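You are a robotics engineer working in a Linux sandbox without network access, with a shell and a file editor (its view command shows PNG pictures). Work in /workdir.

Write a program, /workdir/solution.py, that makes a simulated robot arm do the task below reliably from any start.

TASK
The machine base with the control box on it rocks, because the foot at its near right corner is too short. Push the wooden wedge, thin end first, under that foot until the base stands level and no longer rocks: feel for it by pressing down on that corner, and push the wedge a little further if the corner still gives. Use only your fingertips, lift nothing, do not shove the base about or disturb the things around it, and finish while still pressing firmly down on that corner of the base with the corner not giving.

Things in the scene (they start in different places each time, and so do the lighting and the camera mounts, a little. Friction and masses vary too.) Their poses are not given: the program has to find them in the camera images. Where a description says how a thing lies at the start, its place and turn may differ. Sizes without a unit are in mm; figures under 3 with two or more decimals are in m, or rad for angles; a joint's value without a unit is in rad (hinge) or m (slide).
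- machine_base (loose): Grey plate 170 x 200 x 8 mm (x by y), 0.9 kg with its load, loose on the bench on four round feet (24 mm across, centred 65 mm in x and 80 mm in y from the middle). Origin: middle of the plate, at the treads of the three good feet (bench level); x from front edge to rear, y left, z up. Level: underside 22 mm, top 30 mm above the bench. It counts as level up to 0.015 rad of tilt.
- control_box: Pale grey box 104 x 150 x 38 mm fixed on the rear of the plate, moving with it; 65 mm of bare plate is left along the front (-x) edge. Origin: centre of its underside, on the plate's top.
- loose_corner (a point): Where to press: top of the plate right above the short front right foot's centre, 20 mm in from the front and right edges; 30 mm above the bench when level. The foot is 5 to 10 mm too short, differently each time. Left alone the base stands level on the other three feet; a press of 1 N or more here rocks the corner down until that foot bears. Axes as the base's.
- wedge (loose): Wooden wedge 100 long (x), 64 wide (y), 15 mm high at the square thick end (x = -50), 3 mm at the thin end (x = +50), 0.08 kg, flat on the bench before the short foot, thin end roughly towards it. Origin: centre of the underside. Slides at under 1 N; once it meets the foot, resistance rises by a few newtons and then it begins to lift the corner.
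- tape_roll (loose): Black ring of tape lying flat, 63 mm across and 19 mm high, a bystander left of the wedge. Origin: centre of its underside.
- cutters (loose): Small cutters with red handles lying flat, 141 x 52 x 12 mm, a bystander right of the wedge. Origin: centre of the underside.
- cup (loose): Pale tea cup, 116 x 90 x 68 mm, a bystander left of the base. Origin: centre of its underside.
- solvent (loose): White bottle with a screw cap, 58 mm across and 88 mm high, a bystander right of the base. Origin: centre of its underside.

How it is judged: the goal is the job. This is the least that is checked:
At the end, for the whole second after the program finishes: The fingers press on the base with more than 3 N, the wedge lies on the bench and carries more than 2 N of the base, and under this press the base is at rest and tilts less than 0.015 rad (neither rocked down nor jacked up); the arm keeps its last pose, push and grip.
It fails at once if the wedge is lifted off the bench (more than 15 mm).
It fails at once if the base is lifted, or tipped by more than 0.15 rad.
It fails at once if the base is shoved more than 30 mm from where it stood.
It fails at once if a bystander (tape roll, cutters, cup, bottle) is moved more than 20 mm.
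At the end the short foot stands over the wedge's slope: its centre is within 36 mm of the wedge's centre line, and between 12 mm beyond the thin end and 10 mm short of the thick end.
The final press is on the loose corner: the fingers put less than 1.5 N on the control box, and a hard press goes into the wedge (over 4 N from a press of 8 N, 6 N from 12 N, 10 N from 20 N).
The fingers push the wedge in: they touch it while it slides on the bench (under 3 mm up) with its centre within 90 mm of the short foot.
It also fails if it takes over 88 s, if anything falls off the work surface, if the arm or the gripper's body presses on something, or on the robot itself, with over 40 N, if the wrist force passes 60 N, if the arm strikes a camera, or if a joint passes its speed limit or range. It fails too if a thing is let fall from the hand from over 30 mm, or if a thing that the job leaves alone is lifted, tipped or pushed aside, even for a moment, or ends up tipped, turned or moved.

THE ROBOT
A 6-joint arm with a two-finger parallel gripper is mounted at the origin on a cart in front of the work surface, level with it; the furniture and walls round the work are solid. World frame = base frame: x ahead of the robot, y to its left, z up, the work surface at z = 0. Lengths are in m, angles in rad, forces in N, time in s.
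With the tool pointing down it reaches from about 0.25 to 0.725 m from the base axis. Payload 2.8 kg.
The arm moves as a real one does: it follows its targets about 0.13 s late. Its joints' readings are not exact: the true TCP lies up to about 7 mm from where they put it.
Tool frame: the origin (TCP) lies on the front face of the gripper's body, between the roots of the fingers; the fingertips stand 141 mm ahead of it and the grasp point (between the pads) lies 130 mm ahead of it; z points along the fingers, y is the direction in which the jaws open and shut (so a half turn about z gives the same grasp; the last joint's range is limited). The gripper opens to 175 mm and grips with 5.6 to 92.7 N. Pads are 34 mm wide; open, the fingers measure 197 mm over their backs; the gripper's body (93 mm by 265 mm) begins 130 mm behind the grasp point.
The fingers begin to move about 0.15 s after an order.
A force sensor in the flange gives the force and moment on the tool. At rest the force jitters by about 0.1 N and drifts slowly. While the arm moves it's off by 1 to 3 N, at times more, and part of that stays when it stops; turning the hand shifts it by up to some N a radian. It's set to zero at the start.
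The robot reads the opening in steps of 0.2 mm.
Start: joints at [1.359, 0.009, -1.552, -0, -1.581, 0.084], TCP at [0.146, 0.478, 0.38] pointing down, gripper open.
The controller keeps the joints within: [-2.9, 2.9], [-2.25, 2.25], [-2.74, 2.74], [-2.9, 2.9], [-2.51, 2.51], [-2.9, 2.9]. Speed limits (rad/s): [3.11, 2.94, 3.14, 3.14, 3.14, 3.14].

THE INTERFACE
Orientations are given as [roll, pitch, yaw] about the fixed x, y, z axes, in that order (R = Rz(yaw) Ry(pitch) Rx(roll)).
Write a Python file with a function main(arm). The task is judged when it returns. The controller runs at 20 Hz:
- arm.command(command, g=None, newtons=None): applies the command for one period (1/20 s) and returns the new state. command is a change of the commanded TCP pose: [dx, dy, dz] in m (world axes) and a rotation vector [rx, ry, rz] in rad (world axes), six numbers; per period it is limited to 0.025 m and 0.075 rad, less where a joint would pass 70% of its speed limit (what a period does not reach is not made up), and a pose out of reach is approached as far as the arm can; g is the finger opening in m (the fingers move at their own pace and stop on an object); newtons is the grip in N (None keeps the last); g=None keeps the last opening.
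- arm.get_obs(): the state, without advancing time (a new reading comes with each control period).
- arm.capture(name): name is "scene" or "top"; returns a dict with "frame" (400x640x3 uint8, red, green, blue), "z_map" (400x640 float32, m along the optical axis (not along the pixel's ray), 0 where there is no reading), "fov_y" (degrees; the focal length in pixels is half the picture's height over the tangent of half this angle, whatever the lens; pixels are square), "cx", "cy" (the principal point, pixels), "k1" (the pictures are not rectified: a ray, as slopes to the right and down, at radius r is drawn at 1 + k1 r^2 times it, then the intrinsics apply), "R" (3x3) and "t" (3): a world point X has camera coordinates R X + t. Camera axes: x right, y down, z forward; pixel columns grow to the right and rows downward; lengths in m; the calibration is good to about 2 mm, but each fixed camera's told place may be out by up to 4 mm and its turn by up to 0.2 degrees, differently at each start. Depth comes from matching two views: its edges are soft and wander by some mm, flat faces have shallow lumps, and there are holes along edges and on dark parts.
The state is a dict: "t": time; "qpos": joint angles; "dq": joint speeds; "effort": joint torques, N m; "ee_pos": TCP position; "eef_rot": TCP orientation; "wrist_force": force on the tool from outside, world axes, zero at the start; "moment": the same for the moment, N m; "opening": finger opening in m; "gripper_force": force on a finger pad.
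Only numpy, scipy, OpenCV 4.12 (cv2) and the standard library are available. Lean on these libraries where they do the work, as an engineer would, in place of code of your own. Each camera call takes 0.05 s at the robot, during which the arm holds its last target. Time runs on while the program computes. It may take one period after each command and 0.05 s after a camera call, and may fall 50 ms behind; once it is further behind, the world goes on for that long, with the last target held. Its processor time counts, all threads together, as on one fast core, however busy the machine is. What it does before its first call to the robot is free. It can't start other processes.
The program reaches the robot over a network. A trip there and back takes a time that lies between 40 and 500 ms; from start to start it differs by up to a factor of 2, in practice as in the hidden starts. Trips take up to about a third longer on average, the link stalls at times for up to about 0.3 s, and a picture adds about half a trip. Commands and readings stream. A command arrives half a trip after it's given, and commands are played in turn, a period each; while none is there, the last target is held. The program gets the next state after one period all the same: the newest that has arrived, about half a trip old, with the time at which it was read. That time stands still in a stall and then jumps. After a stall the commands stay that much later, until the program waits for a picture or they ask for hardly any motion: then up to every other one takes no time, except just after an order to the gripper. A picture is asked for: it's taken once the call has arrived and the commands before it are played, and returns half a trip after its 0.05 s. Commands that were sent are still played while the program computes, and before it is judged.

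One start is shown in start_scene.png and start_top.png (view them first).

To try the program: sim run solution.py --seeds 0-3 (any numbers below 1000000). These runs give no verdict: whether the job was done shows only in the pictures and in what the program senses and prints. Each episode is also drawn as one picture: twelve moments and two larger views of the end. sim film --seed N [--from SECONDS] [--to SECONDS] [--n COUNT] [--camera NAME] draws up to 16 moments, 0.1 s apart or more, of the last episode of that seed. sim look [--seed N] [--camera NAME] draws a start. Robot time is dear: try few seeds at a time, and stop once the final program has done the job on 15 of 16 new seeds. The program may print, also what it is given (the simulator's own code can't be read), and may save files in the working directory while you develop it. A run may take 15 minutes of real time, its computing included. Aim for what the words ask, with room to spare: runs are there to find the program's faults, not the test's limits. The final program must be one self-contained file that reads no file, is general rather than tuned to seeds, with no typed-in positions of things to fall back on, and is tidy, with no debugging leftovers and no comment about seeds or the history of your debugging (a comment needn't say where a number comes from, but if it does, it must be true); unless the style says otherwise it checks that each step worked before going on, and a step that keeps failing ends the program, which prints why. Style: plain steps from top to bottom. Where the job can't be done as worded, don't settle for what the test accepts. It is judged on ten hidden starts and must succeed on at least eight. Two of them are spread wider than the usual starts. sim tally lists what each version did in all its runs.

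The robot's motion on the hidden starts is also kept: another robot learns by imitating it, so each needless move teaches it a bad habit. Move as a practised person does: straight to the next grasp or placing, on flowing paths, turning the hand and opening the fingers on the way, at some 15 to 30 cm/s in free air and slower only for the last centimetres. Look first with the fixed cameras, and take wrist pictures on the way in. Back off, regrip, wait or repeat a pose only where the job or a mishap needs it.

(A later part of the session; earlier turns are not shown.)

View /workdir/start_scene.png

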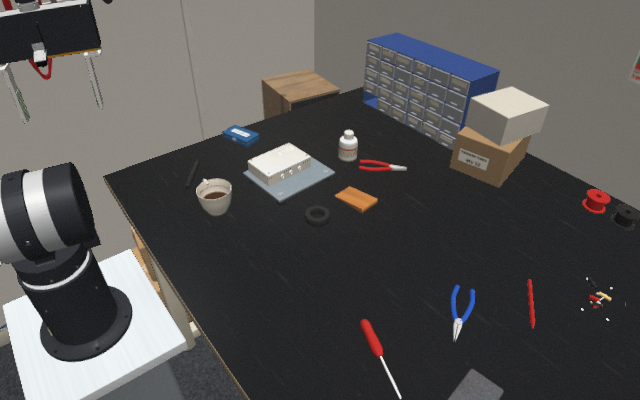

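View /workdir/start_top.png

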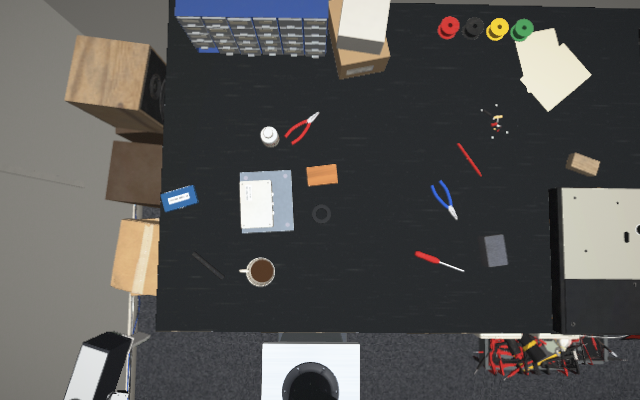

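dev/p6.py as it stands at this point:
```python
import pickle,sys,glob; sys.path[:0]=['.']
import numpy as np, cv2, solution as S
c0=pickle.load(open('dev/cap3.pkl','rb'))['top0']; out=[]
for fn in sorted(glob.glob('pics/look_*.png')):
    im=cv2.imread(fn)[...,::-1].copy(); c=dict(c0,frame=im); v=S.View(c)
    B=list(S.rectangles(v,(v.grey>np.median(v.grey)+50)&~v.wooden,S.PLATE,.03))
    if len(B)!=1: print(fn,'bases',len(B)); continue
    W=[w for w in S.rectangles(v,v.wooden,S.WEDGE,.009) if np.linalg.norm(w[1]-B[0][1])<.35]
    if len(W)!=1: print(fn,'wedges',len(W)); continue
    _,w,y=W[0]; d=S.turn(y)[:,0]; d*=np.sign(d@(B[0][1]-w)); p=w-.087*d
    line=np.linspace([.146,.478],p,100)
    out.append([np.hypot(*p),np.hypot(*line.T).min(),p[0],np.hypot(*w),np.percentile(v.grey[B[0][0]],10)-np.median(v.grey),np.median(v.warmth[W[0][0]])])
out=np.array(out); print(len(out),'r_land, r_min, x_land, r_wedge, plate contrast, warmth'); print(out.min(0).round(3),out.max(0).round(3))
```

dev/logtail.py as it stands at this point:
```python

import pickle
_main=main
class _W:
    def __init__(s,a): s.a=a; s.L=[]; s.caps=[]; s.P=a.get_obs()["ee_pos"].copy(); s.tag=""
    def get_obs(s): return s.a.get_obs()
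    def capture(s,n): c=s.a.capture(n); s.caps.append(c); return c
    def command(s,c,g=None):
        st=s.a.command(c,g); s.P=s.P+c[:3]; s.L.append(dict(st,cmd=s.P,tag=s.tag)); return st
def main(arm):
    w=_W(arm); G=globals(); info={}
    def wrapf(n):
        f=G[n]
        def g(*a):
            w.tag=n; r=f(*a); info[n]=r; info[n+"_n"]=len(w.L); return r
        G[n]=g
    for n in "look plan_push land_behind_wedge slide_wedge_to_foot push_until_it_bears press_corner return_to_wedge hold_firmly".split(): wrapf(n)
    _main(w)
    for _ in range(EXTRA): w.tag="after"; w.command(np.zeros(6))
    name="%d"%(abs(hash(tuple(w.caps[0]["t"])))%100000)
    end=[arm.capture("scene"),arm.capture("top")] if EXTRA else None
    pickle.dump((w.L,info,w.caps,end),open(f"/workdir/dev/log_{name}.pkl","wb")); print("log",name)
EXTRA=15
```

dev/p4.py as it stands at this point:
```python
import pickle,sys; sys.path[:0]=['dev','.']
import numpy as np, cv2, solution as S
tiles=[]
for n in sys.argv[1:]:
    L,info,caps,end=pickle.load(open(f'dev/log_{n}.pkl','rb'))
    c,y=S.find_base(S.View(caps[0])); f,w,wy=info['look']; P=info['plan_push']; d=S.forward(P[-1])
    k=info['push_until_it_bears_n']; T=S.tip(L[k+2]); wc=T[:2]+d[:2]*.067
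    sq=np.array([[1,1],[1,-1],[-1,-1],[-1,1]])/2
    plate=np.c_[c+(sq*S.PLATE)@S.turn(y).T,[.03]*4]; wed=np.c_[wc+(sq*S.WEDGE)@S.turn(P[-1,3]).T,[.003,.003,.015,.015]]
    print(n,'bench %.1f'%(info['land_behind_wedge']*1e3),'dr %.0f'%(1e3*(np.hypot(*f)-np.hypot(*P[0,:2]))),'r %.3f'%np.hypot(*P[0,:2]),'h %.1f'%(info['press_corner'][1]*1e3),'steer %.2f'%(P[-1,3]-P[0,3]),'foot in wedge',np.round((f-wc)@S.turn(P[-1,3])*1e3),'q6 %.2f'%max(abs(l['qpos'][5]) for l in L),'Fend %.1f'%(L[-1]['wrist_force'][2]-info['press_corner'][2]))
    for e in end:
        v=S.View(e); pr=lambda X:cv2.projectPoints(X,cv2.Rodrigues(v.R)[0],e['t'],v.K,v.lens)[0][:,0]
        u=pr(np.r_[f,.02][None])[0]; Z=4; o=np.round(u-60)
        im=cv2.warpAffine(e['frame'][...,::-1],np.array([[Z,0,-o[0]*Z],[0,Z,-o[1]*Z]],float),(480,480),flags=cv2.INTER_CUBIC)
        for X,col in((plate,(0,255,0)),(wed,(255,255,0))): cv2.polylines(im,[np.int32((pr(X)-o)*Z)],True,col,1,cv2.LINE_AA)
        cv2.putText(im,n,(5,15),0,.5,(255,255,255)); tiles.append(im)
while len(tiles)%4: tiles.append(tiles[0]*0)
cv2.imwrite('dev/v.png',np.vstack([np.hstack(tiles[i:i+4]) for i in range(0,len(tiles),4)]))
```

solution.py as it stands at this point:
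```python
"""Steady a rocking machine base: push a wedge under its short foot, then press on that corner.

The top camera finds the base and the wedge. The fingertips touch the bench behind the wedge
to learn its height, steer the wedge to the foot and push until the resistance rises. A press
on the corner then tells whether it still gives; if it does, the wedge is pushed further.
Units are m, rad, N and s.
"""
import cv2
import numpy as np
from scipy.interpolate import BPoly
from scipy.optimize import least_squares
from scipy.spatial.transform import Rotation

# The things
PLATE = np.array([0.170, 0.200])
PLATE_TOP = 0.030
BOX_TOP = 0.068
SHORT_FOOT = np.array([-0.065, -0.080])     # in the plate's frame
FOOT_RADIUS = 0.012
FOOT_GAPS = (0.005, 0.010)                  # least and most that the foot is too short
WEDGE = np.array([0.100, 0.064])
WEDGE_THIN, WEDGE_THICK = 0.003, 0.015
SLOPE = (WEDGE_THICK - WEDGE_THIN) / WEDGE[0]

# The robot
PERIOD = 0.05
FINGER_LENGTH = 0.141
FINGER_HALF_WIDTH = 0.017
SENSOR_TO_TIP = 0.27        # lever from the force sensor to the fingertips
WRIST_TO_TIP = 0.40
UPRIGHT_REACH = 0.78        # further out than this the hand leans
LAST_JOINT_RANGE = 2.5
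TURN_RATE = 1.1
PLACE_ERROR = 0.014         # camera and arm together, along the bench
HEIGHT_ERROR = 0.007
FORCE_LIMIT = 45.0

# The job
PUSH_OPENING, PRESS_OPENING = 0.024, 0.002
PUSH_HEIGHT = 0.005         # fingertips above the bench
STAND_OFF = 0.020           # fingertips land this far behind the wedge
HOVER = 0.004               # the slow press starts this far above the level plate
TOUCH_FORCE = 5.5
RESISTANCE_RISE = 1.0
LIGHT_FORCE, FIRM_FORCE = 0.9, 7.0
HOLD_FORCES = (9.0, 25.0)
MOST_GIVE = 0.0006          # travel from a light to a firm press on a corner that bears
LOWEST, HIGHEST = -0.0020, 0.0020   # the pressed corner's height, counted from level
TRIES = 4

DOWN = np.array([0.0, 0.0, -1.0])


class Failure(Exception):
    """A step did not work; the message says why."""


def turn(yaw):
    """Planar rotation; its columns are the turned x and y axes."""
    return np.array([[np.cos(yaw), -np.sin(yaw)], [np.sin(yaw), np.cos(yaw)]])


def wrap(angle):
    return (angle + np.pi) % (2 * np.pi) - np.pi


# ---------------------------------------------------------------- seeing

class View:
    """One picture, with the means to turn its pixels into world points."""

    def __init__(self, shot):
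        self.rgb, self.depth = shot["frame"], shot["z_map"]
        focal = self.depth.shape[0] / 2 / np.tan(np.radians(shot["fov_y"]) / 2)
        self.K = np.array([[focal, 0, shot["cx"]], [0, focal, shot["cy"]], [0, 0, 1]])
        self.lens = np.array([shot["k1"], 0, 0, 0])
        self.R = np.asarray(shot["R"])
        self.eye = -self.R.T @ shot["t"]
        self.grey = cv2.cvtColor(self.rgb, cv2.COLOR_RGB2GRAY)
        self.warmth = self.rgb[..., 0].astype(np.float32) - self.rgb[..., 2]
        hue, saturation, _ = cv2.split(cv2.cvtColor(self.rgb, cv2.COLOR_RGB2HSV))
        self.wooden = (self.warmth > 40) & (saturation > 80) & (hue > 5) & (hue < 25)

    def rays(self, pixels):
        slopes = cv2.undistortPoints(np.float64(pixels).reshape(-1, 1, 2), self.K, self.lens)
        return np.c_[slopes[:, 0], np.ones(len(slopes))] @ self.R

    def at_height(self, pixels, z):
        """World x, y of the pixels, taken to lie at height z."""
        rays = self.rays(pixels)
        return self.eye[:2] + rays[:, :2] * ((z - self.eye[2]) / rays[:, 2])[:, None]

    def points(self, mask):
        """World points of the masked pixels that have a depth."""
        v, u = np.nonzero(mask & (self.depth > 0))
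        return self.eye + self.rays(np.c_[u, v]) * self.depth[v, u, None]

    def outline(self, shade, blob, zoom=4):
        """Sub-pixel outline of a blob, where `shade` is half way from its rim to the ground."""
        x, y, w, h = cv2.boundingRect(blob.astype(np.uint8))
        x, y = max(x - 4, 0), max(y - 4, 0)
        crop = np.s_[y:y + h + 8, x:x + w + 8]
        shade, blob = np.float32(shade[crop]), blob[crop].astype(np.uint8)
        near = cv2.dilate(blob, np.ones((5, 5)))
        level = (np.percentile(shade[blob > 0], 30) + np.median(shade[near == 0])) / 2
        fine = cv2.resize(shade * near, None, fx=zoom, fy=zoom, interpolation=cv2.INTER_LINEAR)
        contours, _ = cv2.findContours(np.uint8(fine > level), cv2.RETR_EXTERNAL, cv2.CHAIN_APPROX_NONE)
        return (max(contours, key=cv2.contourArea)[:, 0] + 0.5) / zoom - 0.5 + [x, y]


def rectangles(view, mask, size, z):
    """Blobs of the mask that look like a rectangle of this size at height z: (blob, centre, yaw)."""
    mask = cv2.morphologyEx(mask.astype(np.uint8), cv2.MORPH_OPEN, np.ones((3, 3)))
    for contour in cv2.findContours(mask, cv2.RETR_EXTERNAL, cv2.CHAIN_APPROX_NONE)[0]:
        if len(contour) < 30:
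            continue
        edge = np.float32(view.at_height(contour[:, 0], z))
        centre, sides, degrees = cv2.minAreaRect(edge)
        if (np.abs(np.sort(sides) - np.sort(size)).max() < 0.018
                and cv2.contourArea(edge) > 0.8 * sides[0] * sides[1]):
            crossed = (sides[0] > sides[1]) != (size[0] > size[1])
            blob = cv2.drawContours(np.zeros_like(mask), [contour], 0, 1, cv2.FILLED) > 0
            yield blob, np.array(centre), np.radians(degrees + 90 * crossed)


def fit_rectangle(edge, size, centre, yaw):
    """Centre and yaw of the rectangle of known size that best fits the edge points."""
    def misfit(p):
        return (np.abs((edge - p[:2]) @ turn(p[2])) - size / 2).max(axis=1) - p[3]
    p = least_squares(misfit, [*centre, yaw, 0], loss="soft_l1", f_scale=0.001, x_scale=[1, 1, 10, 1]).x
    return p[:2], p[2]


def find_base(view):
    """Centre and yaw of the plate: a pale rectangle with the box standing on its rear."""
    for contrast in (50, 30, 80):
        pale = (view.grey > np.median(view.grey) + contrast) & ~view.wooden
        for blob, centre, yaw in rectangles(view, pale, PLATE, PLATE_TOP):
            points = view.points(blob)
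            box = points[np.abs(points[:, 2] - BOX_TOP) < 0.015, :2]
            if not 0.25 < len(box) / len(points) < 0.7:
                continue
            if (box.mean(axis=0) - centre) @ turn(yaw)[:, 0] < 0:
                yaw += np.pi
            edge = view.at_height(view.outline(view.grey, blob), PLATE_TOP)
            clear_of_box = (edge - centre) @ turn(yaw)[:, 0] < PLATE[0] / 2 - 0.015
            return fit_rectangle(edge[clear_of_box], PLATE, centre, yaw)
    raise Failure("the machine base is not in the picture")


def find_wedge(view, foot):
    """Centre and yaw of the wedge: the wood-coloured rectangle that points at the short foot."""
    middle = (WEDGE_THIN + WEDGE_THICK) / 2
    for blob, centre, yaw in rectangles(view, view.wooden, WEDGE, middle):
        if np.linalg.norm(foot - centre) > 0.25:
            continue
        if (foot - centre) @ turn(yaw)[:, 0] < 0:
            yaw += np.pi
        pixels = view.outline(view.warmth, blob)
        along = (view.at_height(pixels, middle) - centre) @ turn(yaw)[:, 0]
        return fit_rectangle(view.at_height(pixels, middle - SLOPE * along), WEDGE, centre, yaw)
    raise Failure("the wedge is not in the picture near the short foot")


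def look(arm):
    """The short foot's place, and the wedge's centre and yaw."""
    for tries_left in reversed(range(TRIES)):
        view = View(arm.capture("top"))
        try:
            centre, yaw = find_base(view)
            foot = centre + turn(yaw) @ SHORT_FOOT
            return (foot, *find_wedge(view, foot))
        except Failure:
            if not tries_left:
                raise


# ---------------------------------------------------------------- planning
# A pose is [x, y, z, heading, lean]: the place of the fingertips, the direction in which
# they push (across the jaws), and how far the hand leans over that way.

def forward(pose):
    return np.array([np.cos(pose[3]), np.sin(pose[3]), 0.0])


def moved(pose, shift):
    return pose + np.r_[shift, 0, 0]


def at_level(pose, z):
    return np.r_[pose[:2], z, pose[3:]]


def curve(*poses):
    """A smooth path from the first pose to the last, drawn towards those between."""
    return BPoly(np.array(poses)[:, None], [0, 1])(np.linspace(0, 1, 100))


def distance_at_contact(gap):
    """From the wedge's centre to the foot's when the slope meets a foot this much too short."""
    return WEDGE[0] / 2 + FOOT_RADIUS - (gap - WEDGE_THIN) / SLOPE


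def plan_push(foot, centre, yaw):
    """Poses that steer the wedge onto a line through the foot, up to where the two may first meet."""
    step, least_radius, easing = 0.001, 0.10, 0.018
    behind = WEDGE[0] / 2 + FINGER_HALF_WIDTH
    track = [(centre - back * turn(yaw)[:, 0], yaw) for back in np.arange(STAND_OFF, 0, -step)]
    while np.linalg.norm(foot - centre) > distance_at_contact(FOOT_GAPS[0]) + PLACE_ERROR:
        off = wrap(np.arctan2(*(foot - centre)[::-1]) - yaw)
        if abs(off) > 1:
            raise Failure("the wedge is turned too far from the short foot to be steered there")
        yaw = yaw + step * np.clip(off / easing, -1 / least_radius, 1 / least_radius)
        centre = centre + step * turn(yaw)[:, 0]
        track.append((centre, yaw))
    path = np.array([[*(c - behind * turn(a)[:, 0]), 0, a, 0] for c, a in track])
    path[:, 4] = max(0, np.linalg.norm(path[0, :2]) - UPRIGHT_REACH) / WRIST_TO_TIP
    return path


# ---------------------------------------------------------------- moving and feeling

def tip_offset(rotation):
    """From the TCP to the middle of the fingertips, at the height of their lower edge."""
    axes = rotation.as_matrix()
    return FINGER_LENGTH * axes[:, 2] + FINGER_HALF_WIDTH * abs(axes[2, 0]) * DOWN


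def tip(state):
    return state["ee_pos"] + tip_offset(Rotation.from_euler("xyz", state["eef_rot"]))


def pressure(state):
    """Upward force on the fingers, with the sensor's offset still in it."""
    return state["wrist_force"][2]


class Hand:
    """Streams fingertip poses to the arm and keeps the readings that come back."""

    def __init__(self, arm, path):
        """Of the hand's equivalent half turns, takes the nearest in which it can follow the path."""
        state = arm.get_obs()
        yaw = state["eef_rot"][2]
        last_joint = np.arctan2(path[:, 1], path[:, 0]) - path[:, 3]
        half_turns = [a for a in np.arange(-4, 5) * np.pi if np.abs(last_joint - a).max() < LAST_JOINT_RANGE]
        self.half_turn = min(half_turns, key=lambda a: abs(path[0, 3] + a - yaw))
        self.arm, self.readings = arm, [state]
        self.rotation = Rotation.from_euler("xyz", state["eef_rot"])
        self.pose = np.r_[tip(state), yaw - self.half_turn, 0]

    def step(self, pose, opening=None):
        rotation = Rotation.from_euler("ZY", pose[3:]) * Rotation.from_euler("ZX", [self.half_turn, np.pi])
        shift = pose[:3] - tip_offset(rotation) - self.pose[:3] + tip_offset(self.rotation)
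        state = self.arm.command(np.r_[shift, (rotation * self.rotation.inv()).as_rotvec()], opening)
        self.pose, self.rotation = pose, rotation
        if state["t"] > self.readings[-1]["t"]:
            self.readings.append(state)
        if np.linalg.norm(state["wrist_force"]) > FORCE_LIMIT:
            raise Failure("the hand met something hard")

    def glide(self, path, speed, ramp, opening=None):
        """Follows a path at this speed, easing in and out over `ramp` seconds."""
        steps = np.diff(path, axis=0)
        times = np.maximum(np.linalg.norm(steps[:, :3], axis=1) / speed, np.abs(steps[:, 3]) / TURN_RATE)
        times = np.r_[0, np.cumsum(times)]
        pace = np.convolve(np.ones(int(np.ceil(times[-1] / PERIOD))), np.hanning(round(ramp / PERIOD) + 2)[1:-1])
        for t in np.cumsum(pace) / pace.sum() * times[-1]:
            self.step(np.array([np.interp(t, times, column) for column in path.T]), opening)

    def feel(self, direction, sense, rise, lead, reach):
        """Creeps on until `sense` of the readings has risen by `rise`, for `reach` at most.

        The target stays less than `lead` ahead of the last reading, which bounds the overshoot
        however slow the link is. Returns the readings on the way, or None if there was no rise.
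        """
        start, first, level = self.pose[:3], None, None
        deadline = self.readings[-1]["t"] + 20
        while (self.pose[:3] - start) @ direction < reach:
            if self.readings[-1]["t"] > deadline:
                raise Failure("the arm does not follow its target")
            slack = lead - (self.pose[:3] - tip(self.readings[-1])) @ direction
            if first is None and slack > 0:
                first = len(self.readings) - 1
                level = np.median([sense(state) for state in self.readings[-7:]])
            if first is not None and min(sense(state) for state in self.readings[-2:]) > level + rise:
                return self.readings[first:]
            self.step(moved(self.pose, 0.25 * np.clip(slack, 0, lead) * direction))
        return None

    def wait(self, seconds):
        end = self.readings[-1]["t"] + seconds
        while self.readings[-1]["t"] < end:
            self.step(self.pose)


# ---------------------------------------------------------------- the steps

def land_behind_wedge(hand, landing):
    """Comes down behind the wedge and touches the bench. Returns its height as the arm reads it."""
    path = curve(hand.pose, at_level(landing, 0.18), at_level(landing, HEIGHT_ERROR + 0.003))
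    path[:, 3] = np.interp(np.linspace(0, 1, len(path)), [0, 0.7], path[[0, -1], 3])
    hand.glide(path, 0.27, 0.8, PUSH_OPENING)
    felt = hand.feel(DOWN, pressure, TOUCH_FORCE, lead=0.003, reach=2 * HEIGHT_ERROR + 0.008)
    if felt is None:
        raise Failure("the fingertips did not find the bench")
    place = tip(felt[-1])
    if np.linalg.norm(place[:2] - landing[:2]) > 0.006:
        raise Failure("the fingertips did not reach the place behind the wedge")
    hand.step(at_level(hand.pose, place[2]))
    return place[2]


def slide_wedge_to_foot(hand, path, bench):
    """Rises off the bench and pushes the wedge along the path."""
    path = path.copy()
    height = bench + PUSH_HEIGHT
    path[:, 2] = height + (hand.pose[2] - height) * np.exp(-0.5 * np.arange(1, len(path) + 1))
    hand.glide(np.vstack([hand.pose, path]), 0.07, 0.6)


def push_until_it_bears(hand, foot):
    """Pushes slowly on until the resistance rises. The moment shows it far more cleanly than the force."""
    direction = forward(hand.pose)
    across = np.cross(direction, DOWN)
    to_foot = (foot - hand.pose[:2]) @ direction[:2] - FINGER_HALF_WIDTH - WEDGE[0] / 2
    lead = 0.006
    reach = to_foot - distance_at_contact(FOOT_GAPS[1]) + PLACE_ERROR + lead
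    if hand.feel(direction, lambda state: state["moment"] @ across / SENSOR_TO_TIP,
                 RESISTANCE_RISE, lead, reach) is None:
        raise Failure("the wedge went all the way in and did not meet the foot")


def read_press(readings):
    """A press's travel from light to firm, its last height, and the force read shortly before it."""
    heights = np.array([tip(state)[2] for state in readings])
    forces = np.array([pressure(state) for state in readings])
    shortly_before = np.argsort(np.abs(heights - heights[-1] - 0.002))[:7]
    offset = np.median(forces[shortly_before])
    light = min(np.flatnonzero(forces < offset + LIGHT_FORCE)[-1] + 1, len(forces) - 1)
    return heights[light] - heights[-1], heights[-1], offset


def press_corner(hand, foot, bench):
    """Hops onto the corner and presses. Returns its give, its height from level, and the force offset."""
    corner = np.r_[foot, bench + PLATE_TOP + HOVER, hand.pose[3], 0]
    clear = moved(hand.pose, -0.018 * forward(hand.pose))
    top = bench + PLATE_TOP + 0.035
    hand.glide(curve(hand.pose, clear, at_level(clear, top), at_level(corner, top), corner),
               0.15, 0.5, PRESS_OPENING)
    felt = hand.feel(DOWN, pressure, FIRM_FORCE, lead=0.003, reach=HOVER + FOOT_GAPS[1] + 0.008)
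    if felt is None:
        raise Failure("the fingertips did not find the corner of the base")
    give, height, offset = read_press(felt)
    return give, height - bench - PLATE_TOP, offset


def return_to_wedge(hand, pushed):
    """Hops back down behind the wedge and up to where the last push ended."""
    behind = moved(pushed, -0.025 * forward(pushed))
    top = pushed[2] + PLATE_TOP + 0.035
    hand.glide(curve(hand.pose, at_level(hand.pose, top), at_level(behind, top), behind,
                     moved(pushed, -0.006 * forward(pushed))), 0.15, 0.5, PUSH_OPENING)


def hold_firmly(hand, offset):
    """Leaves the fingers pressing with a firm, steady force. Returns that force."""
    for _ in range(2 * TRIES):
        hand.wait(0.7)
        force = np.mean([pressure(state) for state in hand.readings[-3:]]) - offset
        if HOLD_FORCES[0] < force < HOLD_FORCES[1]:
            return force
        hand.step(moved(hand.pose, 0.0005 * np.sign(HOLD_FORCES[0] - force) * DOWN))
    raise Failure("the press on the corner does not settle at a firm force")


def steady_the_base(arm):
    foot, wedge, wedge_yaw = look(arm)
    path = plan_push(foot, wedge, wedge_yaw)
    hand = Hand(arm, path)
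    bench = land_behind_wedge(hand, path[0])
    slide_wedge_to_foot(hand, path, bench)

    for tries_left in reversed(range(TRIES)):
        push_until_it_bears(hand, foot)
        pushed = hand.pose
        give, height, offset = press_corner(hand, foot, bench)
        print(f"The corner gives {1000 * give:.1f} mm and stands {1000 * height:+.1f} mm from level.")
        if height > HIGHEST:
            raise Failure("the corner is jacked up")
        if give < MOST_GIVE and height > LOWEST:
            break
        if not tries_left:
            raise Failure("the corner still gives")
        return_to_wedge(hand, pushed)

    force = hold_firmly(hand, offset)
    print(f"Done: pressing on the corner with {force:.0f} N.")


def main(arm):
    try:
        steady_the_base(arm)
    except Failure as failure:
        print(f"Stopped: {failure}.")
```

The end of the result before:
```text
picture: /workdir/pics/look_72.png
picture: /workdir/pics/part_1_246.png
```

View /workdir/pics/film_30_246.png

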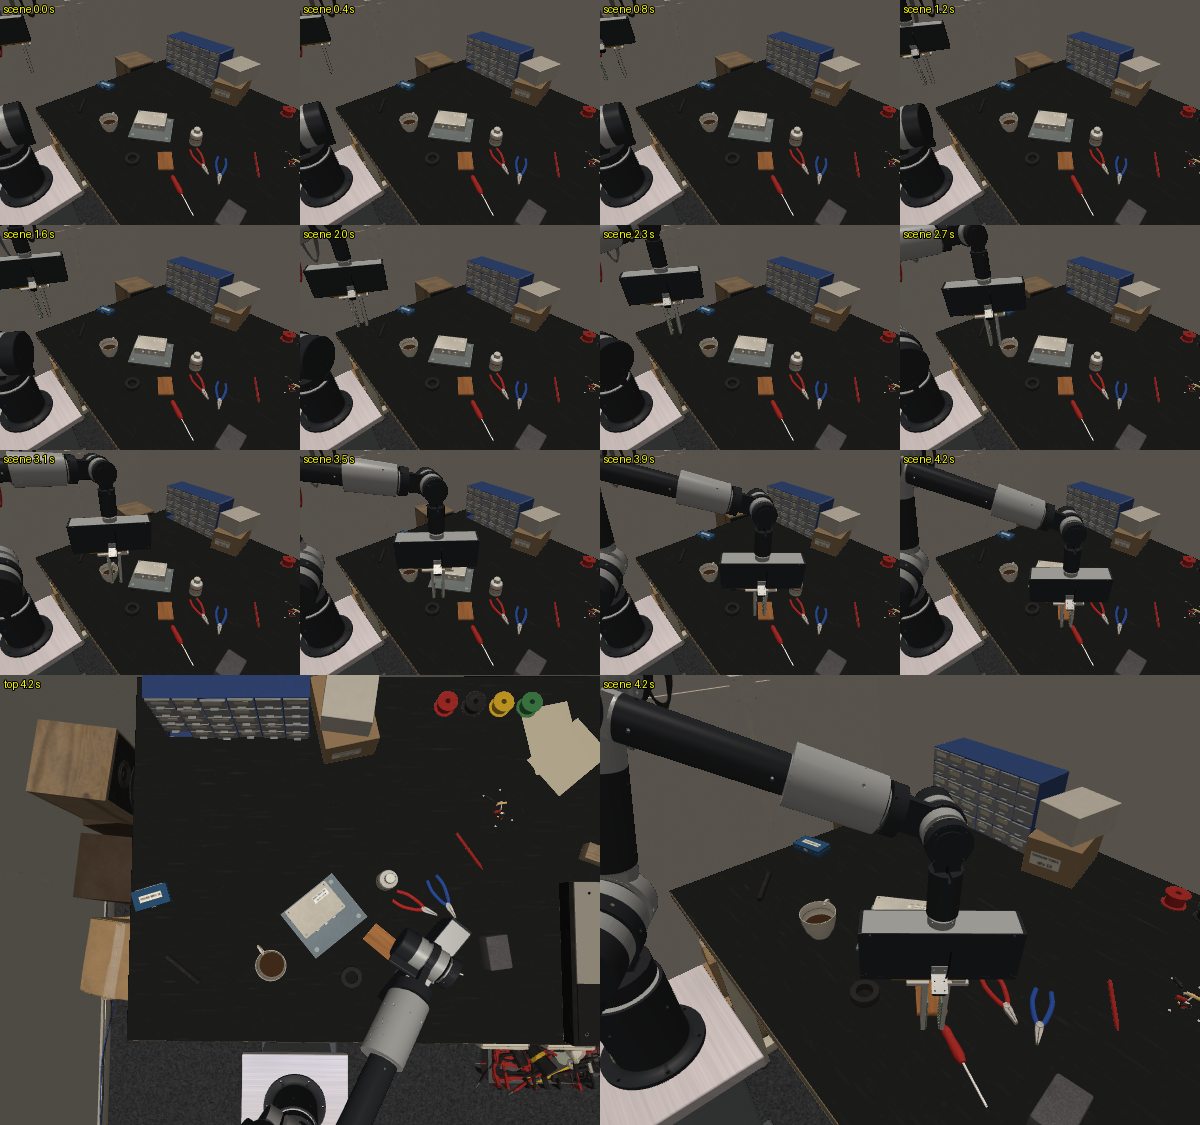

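```bash
cd /workdir; python3 dev/p4.py 92235 22291 77754; python3 - <<'E'
import cv2,numpy as np,pickle
a=cv2.imread('dev/v.png'); i=cv2.imread('pics/look_72.png')
a[480:,960:1440]=cv2.resize(i[230:350,370:490],None,fx=4,fy=4,interpolation=cv2.INTER_CUBIC)
L,info,caps,end=pickle.load(open('dev/log_92235.pkl','rb'))
a[480:,1440:]=cv2.resize(cv2.absdiff(caps[0]['frame'],end[1]['frame'])[120:320,190:390],(480,480))
cv2.imwrite('dev/v.png',a)
E
```

View /workdir/dev/v.png

```text
92235 bench 4.7 dr -174 r 0.786 h -1.1 steer -0.22 foot in wedge [17. -1.] q6 0.71 Fend 13.8
22291 bench 3.9 dr -147 r 0.595 h -0.9 steer 0.13 foot in wedge [1. 1.] q6 0.85 Fend 18.5
77754 bench 2.9 dr 197 r 0.421 h 0.1 steer 0.18 foot in wedge [15.  1.] q6 0.35 Fend 15.3
```

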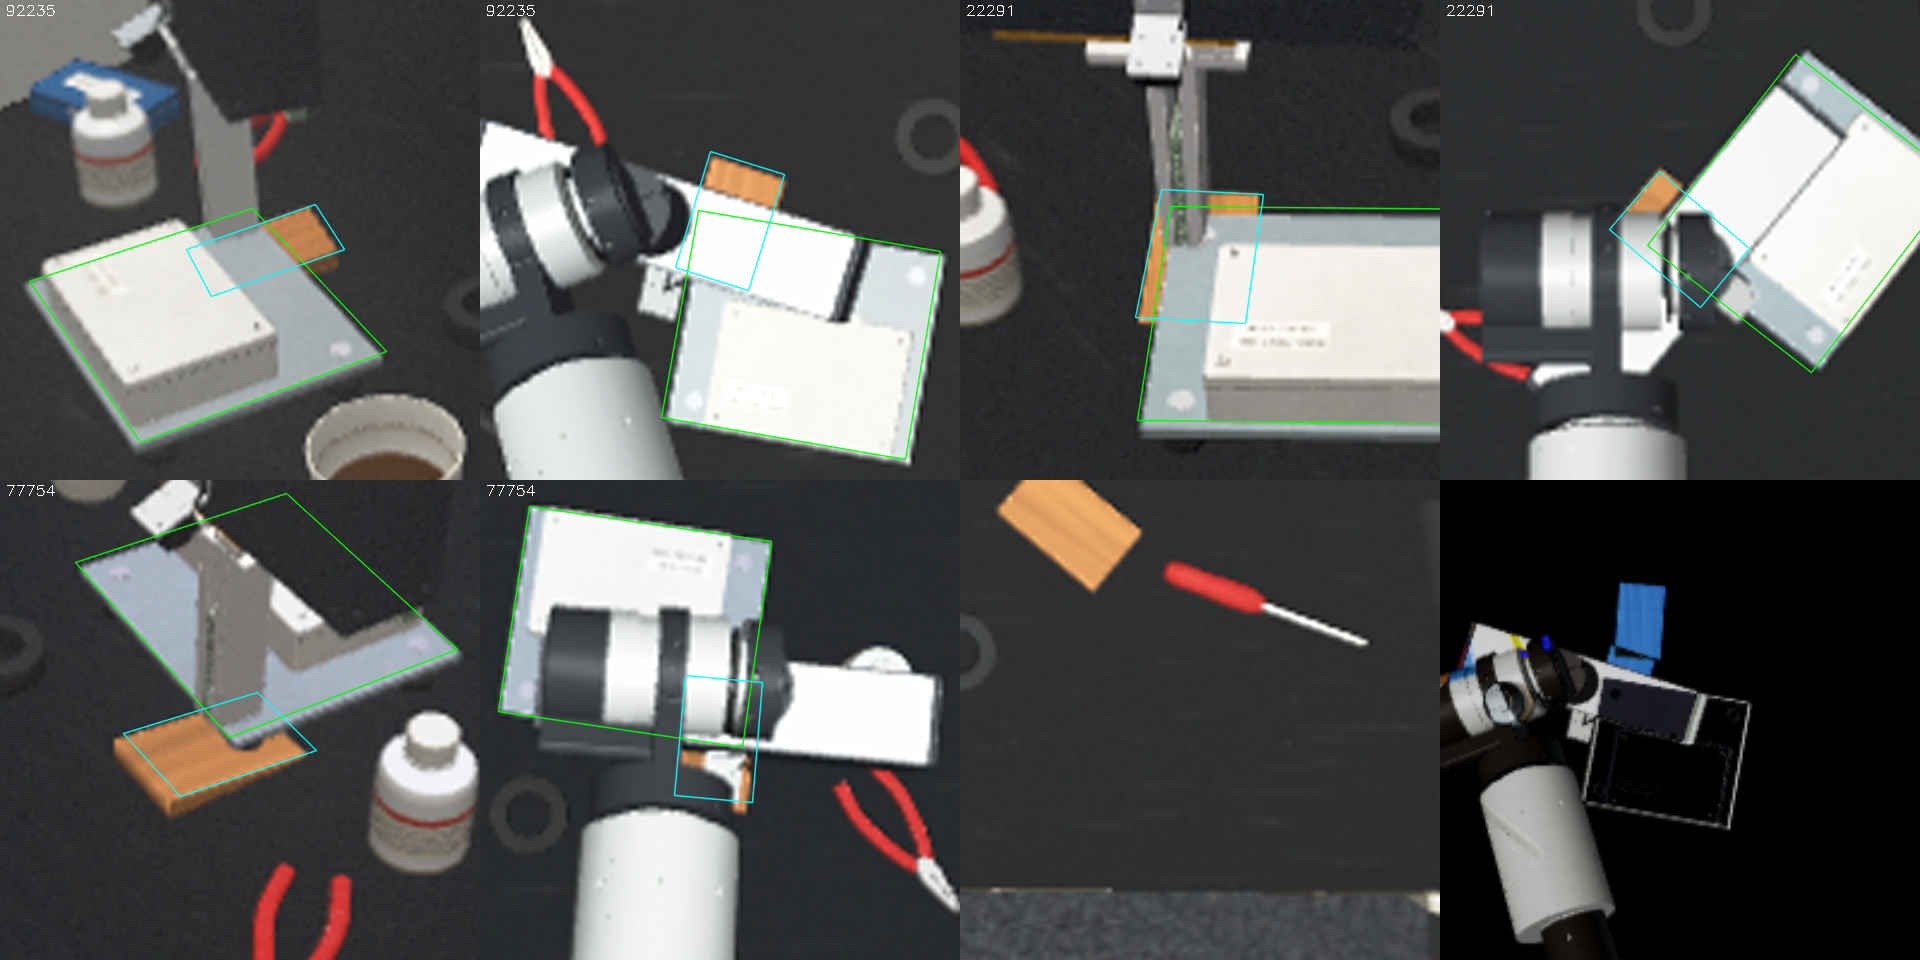

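```bash
cd /workdir; cat > dev/p8.py <<'E'
import pickle,sys,glob; sys.path[:0]=['.']
import numpy as np, cv2, solution as S
np.set_printoptions(precision=1,suppress=True,linewidth=170)
L,info,caps,end=pickle.load(open('dev/log_22291.pkl','rb'))
i=[l['tag'] for l in L].index('return_to_wedge'); d=S.forward(info['plan_push'][-1]); B=np.c_[d,[-d[1],d[0],0],[0,0,1]]
for l in L[i-3:i+12]: print((S.tip(l)-S.tip(L[i]))@B*1e3,(l['cmd']-L[i]['cmd'])@B*1e3,(l['wrist_force']-L[i-30]['wrist_force'])@B)
c0=pickle.load(open('dev/cap3.pkl','rb'))['top0']; T=[]
fs=sorted(glob.glob('pics/look_*.png'),key=lambda f:int(f[10:-4]))[:60]
for seed,fn in enumerate(fs,200):
    im=cv2.imread(fn); v=S.View(dict(c0,frame=im[...,::-1].copy()))
    b=min(S.rectangles(v,(v.grey>np.median(v.grey)+50)&~v.wooden,S.PLATE,.03),key=lambda b:np.linalg.norm(b[1]-[.55,0]))
    _,w,y=[w for w in S.rectangles(v,v.wooden,S.WEDGE,.009) if np.linalg.norm(w[1]-b[1])<.35][0]
    if S.turn(y)[:,0]@(b[1]-w)<0: y+=np.pi
    X,Y=np.meshgrid(np.linspace(-.16,.06,190),np.linspace(.11,-.11,190)); P=np.c_[w+np.c_[X.ravel(),Y.ravel()]@S.turn(y).T,np.full(X.size,.008)]
    uv=cv2.projectPoints(P,cv2.Rodrigues(v.R)[0],c0['t'],v.K,v.lens)[0].reshape(190,190,2).astype(np.float32)
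    t=cv2.convertScaleAbs(cv2.remap(im,uv,None,cv2.INTER_LINEAR),alpha=1.8); k=190/.22
    cv2.rectangle(t,(int((.16-.104)*k),int(.087*k)),(int(.09*k),int(.133*k)),(0,255,0)); cv2.putText(t,str(seed),(3,12),0,.4,(255,255,255)); T.append(t)
cv2.imwrite('dev/v.png',np.vstack([np.hstack(T[i:i+10]) for i in range(0,60,10)]))
E
python3 dev/p8.py
```

View /workdir/dev/v.png

```text
[0.1 0.  0.4] [0.  0.  0.4] [-1.6 -3.   4.3]
[ 0.  -0.   0.1] [0.  0.  0.1] [-2.  -3.8  8.5]
[ 0.  -0.   0.1] [ 0.   0.  -0.1] [-1.8 -4.7 10.6]
[0. 0. 0.] [0. 0. 0.] [-1.6 -5.  12.8]
[-0.  0. -0.] [-0.  -0.   0.5] [-1.7 -5.5 14.4]
[-0.   0.  -0.1] [-0.1 -0.   1.8] [-1.4 -6.7 17.4]
[-0.   0.  -0.1] [-0.4 -0.   4.1] [-1.5 -6.6 18.1]
[-0.   0.  -0.1] [-1.4 -0.   7.7] [-1.5 -6.5 17.8]
[-0.2 -0.7 -0.2] [-3.7 -0.  12.2] [ -1.6 -14.3  23.6]
[ 0.  -1.3 -0.2] [-7.6 -0.  16.9] [ -2.6 -12.1  24.3]
[ 0.4 -1.7  0.1] [-13.1  -0.1  21.1] [-2.1 -8.2  8.2]
[ 0.3 -1.5  1.8] [-19.6  -0.1  24.4] [1.9 0.6 0. ]
[-1.  -1.5  5.1] [-26.7  -0.1  26.7] [ 2.2  0.5 -1.1]
[-4.4 -1.  10. ] [-33.9  -0.2  28.1] [ 2.2 -0.5 -1.1]
[-10.    0.1  16. ] [-41.3  -0.2  28.7] [ 1.3 -1.7  0.5]
```

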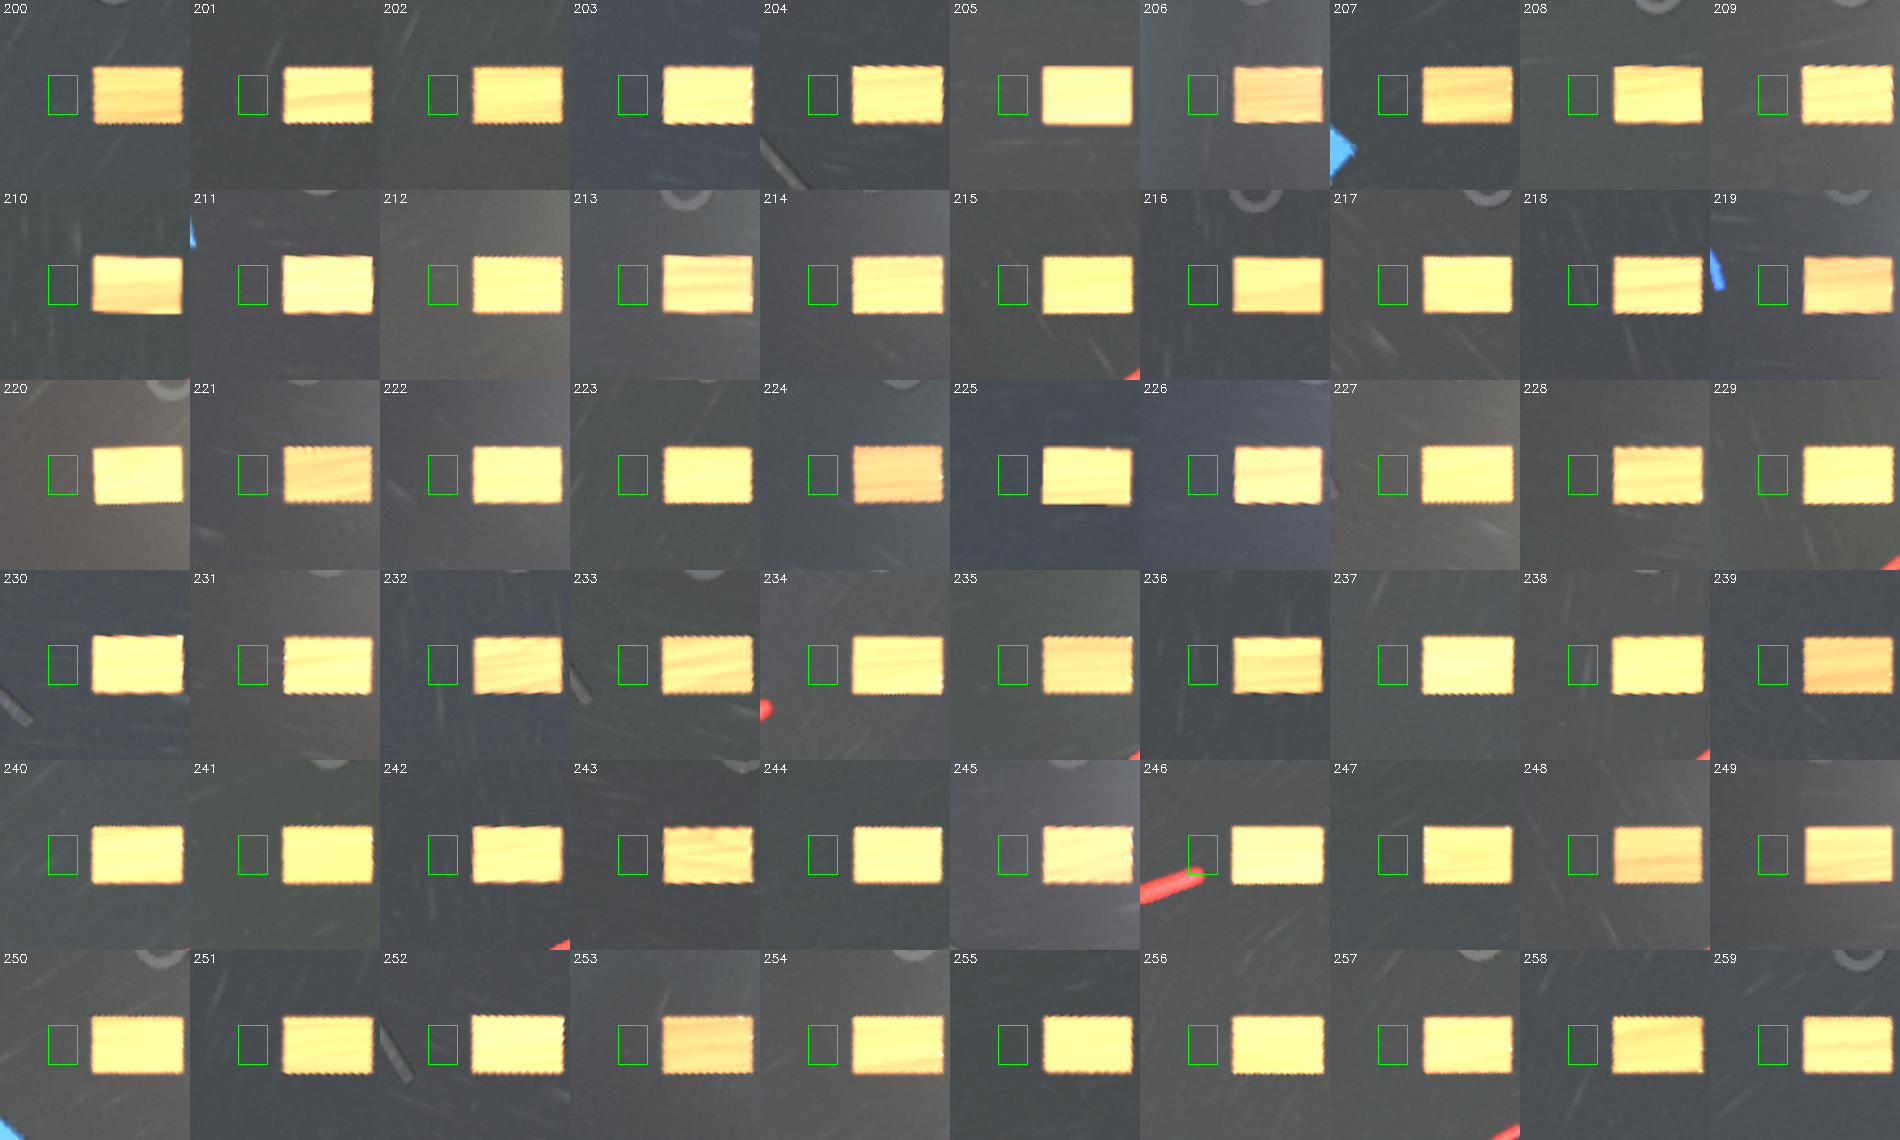

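```bash
cd /workdir; cat > dev/p9.py <<'E'
import pickle,sys,glob; sys.path[:0]=['.']
import numpy as np, cv2, solution as S
T=[]
for i in range(6):
    v=S.View(pickle.load(open(f'dev/cap{i}.pkl','rb'))['top0'])
    con=cv2.absdiff(cv2.blur(v.rgb,(2,2)),cv2.medianBlur(v.rgb,41)).max(axis=2)
    z=np.zeros(v.depth.shape,np.float32); z[v.depth>0]=v.points(v.depth>0)[:,2]
    z=cv2.blur(z,(3,3))-cv2.medianBlur(np.uint8(np.clip(z*1e3+50,0,255)),41)/1e3+.05
    m=np.dstack([(con>30),(con>8)&(z>.004),con>8]).astype(np.uint8)*255
    T.append(cv2.resize(m[100:330,170:490],None,fx=2,fy=2,interpolation=0))
cv2.imwrite('dev/v.png',np.vstack([np.hstack(T[:3]),np.hstack(T[3:])]))
E
python3 dev/p9.py
```

View /workdir/dev/v.png

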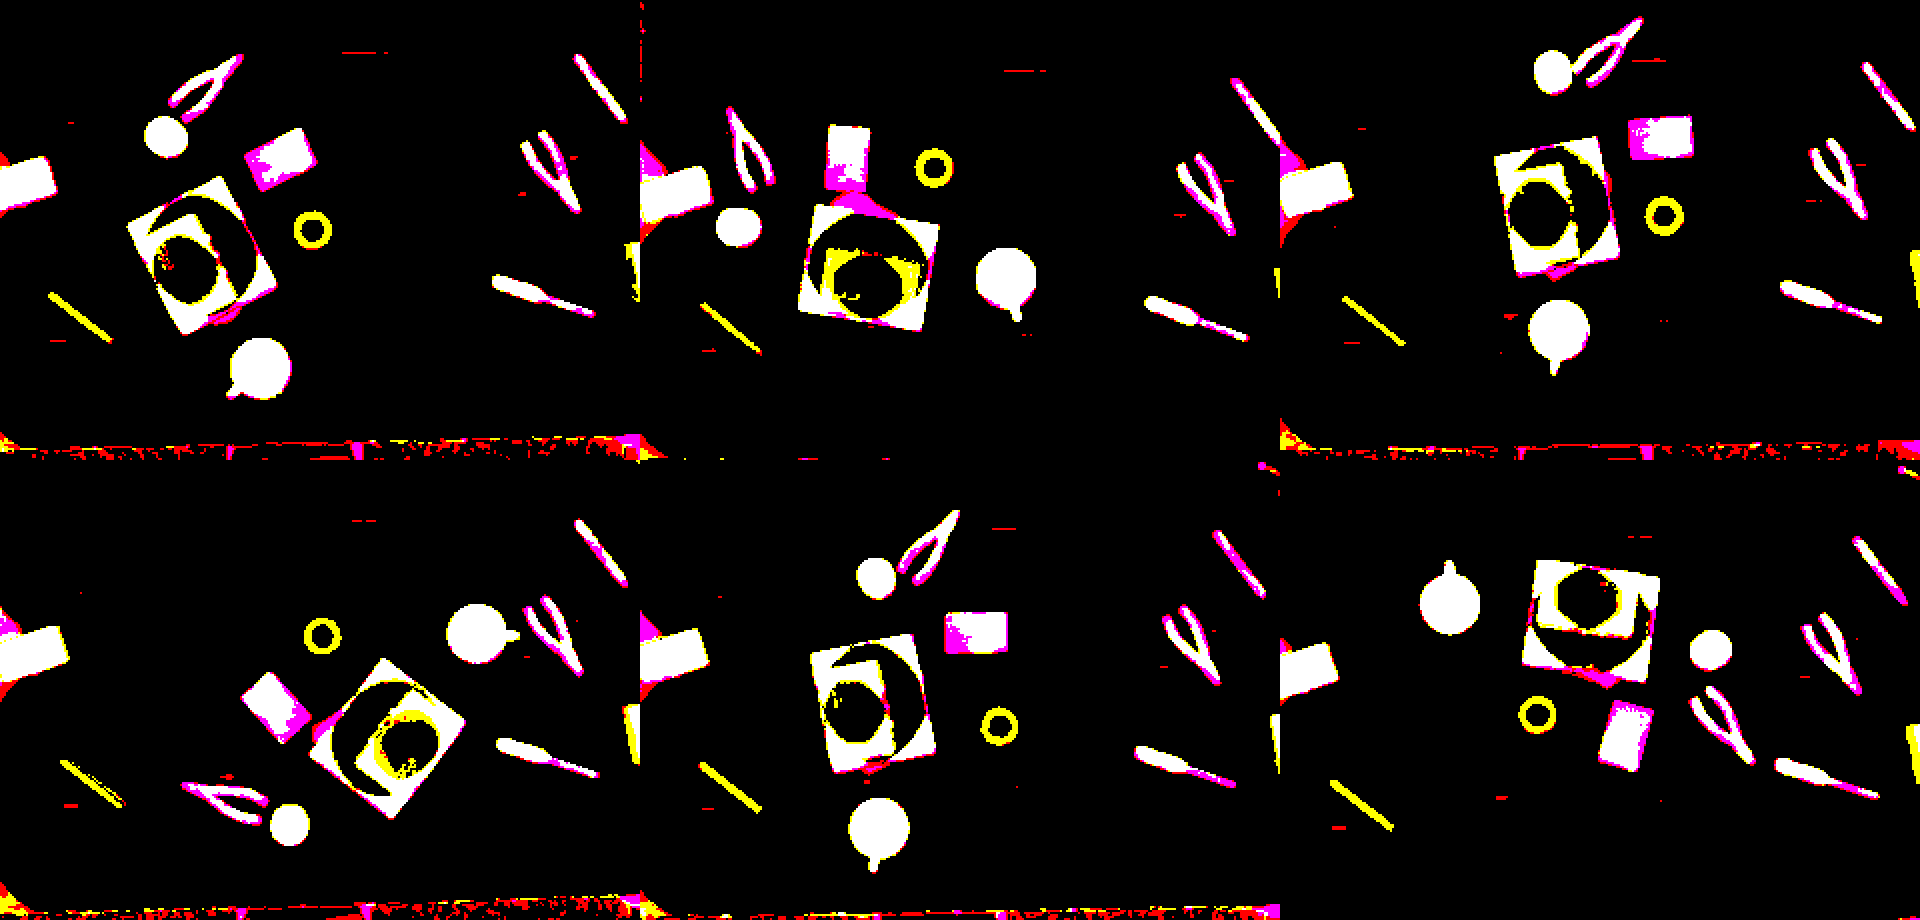

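```bash
cd /workdir; python3 - <<'E'
s=open('solution.py').read()
def rep(a,b):
    global s
    assert s.count(a)==1,a
    s=s.replace(a,b)
rep("""on the corner then tells whether it still gives; if it does, the wedge is pushed further.
""","""on the corner then tells whether it still gives; if it does, the wedge is pushed further.
If something lies close behind the wedge, the fingertips first slide it clear by its sides.
""")
rep("FINGER_HALF_WIDTH = 0.017\n","FINGER_HALF_WIDTH = 0.017\nFINGER_THICKNESS = 0.011\nGRIP = 20.0\n")
rep("PUSH_OPENING, PRESS_OPENING = 0.024, 0.002","PUSH_OPENING, PRESS_OPENING, ASTRIDE_OPENING = 0.024, 0.002, 0.096")
rep("HOVER = 0.004 ","ASTRIDE_SHIFT = 0.042       # from the pushing place forward to the hold on the wedge's sides\nHOVER = 0.004 ")
rep('''def look(arm):
    """The short foot's place, and the wedge's centre and yaw."""''','''def find_clutter(view, centre, yaw):
    """World x, y of what lies on the bench besides the wedge. Dark things must also stand up from it."""
    contrast = cv2.absdiff(cv2.blur(view.rgb, (2, 2)), cv2.medianBlur(view.rgb, 61)).max(axis=2)
    millimetres = np.uint8(np.clip(1000 * (np.median(view.depth) - view.depth) + 128, 0, 255))
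    rise = cv2.blur(np.float32(millimetres), (3, 3)) - cv2.medianBlur(millimetres, 61)
    found = (contrast > 30) | ((contrast > 8) & (rise > 4))
    v, u = np.nonzero(cv2.morphologyEx(np.uint8(found), cv2.MORPH_OPEN, np.ones((2, 2))))
    points = view.at_height(np.c_[u, v] - 1, 0.01)
    return points[(np.abs((points - centre) @ turn(yaw)) > WEDGE / 2 + 0.010).any(axis=1)]


def look(arm):
    """The short foot's place, the wedge's centre and yaw, and the clutter."""''')
rep("""            return (foot, *find_wedge(view, foot))""","""            wedge = find_wedge(view, foot)
            return (foot, *wedge, find_clutter(view, *wedge))""")
rep('''def plan_push(foot, centre, yaw):
    """Poses that steer the wedge onto a line through the foot, up to where the two may first meet."""''',
'''def plan_push(foot, centre, yaw):
    """Poses that steer the wedge from behind onto a line through the foot, until the two may meet."""''')
rep("""    track = [(centre - back * turn(yaw)[:, 0], yaw) for back in np.arange(STAND_OFF, 0, -step)]
""","""    track = [(centre, yaw)]
""")
rep("""np.linalg.norm(path[0, :2]) - UPRIGHT_REACH)""","""np.linalg.norm(path[0, :2]) + STAND_OFF - UPRIGHT_REACH)""")
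rep('''    return path


# ---------------------------------------------------------------- moving''','''    return path


def clearance(pose, opening, clutter):
    """Room between the clutter and the outline of the two fingertips."""
    half = [FINGER_HALF_WIDTH, opening / 2 + FINGER_THICKNESS]
    return (np.abs((clutter - pose[:2]) @ turn(pose[3])) - half).max(axis=1).min()


# ---------------------------------------------------------------- moving''')
rep('''def at_level(''','''def ahead(pose, distance):
    return moved(pose, distance * forward(pose))


def at_level(''')
rep("as_rotvec()], opening)","as_rotvec()], opening, GRIP)")
a=s.index("def land_behind_wedge"); b=s.index("def push_until_it_bears")
s=s[:a]+'''def land(hand, landing, opening):
    """Comes down and touches the bench. Returns the bench's height as the arm reads it."""
    path = curve(hand.pose, at_level(landing, 0.18), at_level(landing, HEIGHT_ERROR + 0.003))
    path[:, 3] = np.interp(np.linspace(0, 1, len(path)), [0, 0.7], path[[0, -1], 3])
    hand.glide(path, 0.27, 0.8, opening)
    felt = hand.feel(DOWN, pressure, TOUCH_FORCE, lead=0.003, reach=2 * HEIGHT_ERROR + 0.008)
    if felt is None:
        raise Failure("the fingertips did not find the bench")
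    place = tip(felt[-1])
    if np.linalg.norm(place[:2] - landing[:2]) > 0.006:
        raise Failure("the fingertips did not reach their place by the wedge")
    hand.step(at_level(hand.pose, place[2]))
    return place[2]


def slide_from_behind(hand, path, height):
    """Rises off the bench while closing in on the wedge, and pushes it along the path."""
    start = at_level(hand.pose, height)
    hand.glide(np.vstack([curve(hand.pose, start, start, at_level(path[0], height)),
                          *(at_level(pose, height) for pose in path[1:])]), 0.07, 0.6)


def slide_by_the_sides(hand, path, height):
    """Slides the wedge along the path between the fingertips, then lets go and gets behind it."""
    path = [at_level(pose, height) for pose in path]
    hand.glide(curve(hand.pose, at_level(hand.pose, height)), 0.02, 0.2)
    hand.set_opening(WEDGE[1] - 0.010, expected=WEDGE[1])
    hand.glide(np.array([ahead(pose, ASTRIDE_SHIFT) for pose in path]), 0.07, 0.6)
    hand.set_opening(ASTRIDE_OPENING, expected=ASTRIDE_OPENING)
    hand.glide(curve(hand.pose, ahead(path[-1], -PLACE_ERROR)), 0.10, 0.4)
    hand.set_opening(PUSH_OPENING, expected=PUSH_OPENING)


'''+s[b:]
rep('''            self.step(self.pose)

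''','''            self.step(self.pose)

    def set_opening(self, opening, expected):
        """Orders an opening and waits until the fingers stand at the expected one."""
        deadline = self.readings[-1]["t"] + 4
        while max(abs(state["opening"] - expected) for state in self.readings[-3:]) > 0.003:
            if self.readings[-1]["t"] > deadline:
                raise Failure(f"the fingers did not stop at {1000 * expected:.0f} mm")
            self.step(self.pose, opening)

''')
rep("clear = moved(hand.pose, -0.018 * forward(hand.pose))","clear = ahead(hand.pose, -0.018)")
a=s.index("def return_to_wedge"); b=s.index("def hold_firmly")
s=s[:a]+'''def return_to_wedge(hand, pushed):
    """Eases off the corner, so as not to drag the base, and hops back to where the last push ended."""
    hand.glide(curve(hand.pose, moved(hand.pose, -0.006 * DOWN)), 0.008, 0.3)
    behind = ahead(pushed, -0.025)
    top = pushed[2] + PLATE_TOP + 0.035
    hand.glide(curve(hand.pose, at_level(hand.pose, top), at_level(behind, top), behind, ahead(pushed, -0.006)),
               0.15, 0.5, PUSH_OPENING)


'''+s[b:]
a=s.index("    foot, wedge, wedge_yaw = look(arm)"); b=s.index("    for tries_left in reversed(range(TRIES)):\n        push_until")
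s=s[:a]+'''    foot, wedge, wedge_yaw, clutter = look(arm)
    path = plan_push(foot, wedge, wedge_yaw)
    behind, astride = ahead(path[0], -STAND_OFF), ahead(path[0], ASTRIDE_SHIFT)
    room_behind = clearance(behind, PUSH_OPENING, clutter)
    room_astride = clearance(astride, ASTRIDE_OPENING, clutter)
    if max(room_behind, room_astride) < 0.004:
        raise Failure("there is no room for the fingertips behind or beside the wedge")

    hand = Hand(arm, path)
    if room_behind >= min(room_astride, PLACE_ERROR):
        bench = land(hand, behind, PUSH_OPENING)
        slide_from_behind(hand, path, bench + PUSH_HEIGHT)
    else:
        print("Something lies close behind the wedge: sliding it clear by its sides.")
        bench = land(hand, astride, ASTRIDE_OPENING)
        slide_by_the_sides(hand, path, bench + PUSH_HEIGHT)

'''+s[b:]
open('solution.py','w').write(s)
t=open('dev/logtail.py').read()
t=t.replace("c,g=None","c,g=None,n=None").replace("s.a.command(c,g)","s.a.command(c,g,n)").replace("land_behind_wedge slide_wedge_to_foot","land slide_from_behind slide_by_the_sides")
open('dev/logtail.py','w').write(t)
E
sed -i "s/land_behind_wedge/land/g" dev/p3.py dev/p4.py; sed -i "s/f,w,wy=info\['look'\]/f,w,wy=info['look'][:3]/" dev/p4.py
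cat > dev/p10.py <<'E'
import pickle,sys,glob,time; sys.path[:0]=['.']
import numpy as np, cv2, solution as S
caps=[pickle.load(open(f'dev/cap{i}.pkl','rb'))[k] for i in range(6) for k in('top0','top2')]
for c in caps:
    class A:
        capture=lambda s,n:c
    t=time.process_time(); f,w,y,cl=S.look(A()); p=S.plan_push(f,w,y)
    print('%.3f %.3f'%(S.clearance(S.ahead(p[0],-.02),.024,cl),S.clearance(S.ahead(p[0],.042),.096,cl)),len(cl),'%.2fs'%(time.process_time()-t))
E
python3 dev/p10.py
cat solution.py > dev/t2.py; cat >> dev/t2.py <<'E'
_p=push_until_it_bears; _n=[0]
def push_until_it_bears(hand,foot):
    _n[0]+=1
    if _n[0]>1 or abs(np.hypot(*foot)-.448)>.01 or foot[1]<-.1: return _p(hand,foot)
    d=forward(hand.pose)
    hand.glide(np.array([hand.pose,moved(hand.pose,d*((foot-hand.pose[:2])@d[:2]-.087))]),.03,.3)
E
cat dev/logtail.py >> dev/t2.py; sim run dev/t2.py --seeds 246,2; sim tally | tail -1
```

```text
0.076 0.040 42248 0.09s
0.076 0.040 42188 0.08s
0.094 0.058 41883 0.08s
0.091 0.055 41886 0.08s
0.078 0.042 41807 0.09s
0.078 0.042 41754 0.08s
0.084 0.048 41278 0.09s
0.084 0.048 41449 0.08s
0.109 0.068 41957 0.08s
0.105 0.068 41798 0.08s
0.095 0.059 40434 0.08s
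0.095 0.059 40364 0.08s
seed 246: ran (21.36 s)
  peaks (forces smoothed over 0.04 s; joint_speed as a share of its limit): {'wrist_N': 16.42, 'joint_speed': 0.26}
  printed:
    Something lies close behind the wedge: sliding it clear by its sides.
    The corner gives 0.2 mm and stands -0.4 mm from level.
    Done: pressing on the corner with 16 N.
    log 48738
seed 2: ran (22.35 s)
  peaks (forces smoothed over 0.04 s; joint_speed as a share of its limit): {'wrist_N': 18.1, 'joint_speed': 0.19}
  printed:
    The corner gives 0.6 mm and stands -2.7 mm from level.
    The corner gives 0.0 mm and stands -0.8 mm from level.
    Done: pressing on the corner with 16 N.
    log 22291
seed 2 drawn, picture: /workdir/pics/film_32_2.png
seed 246 drawn, picture: /workdir/pics/film_32_246.png
2 run
The program as it stands hasn't run.
```

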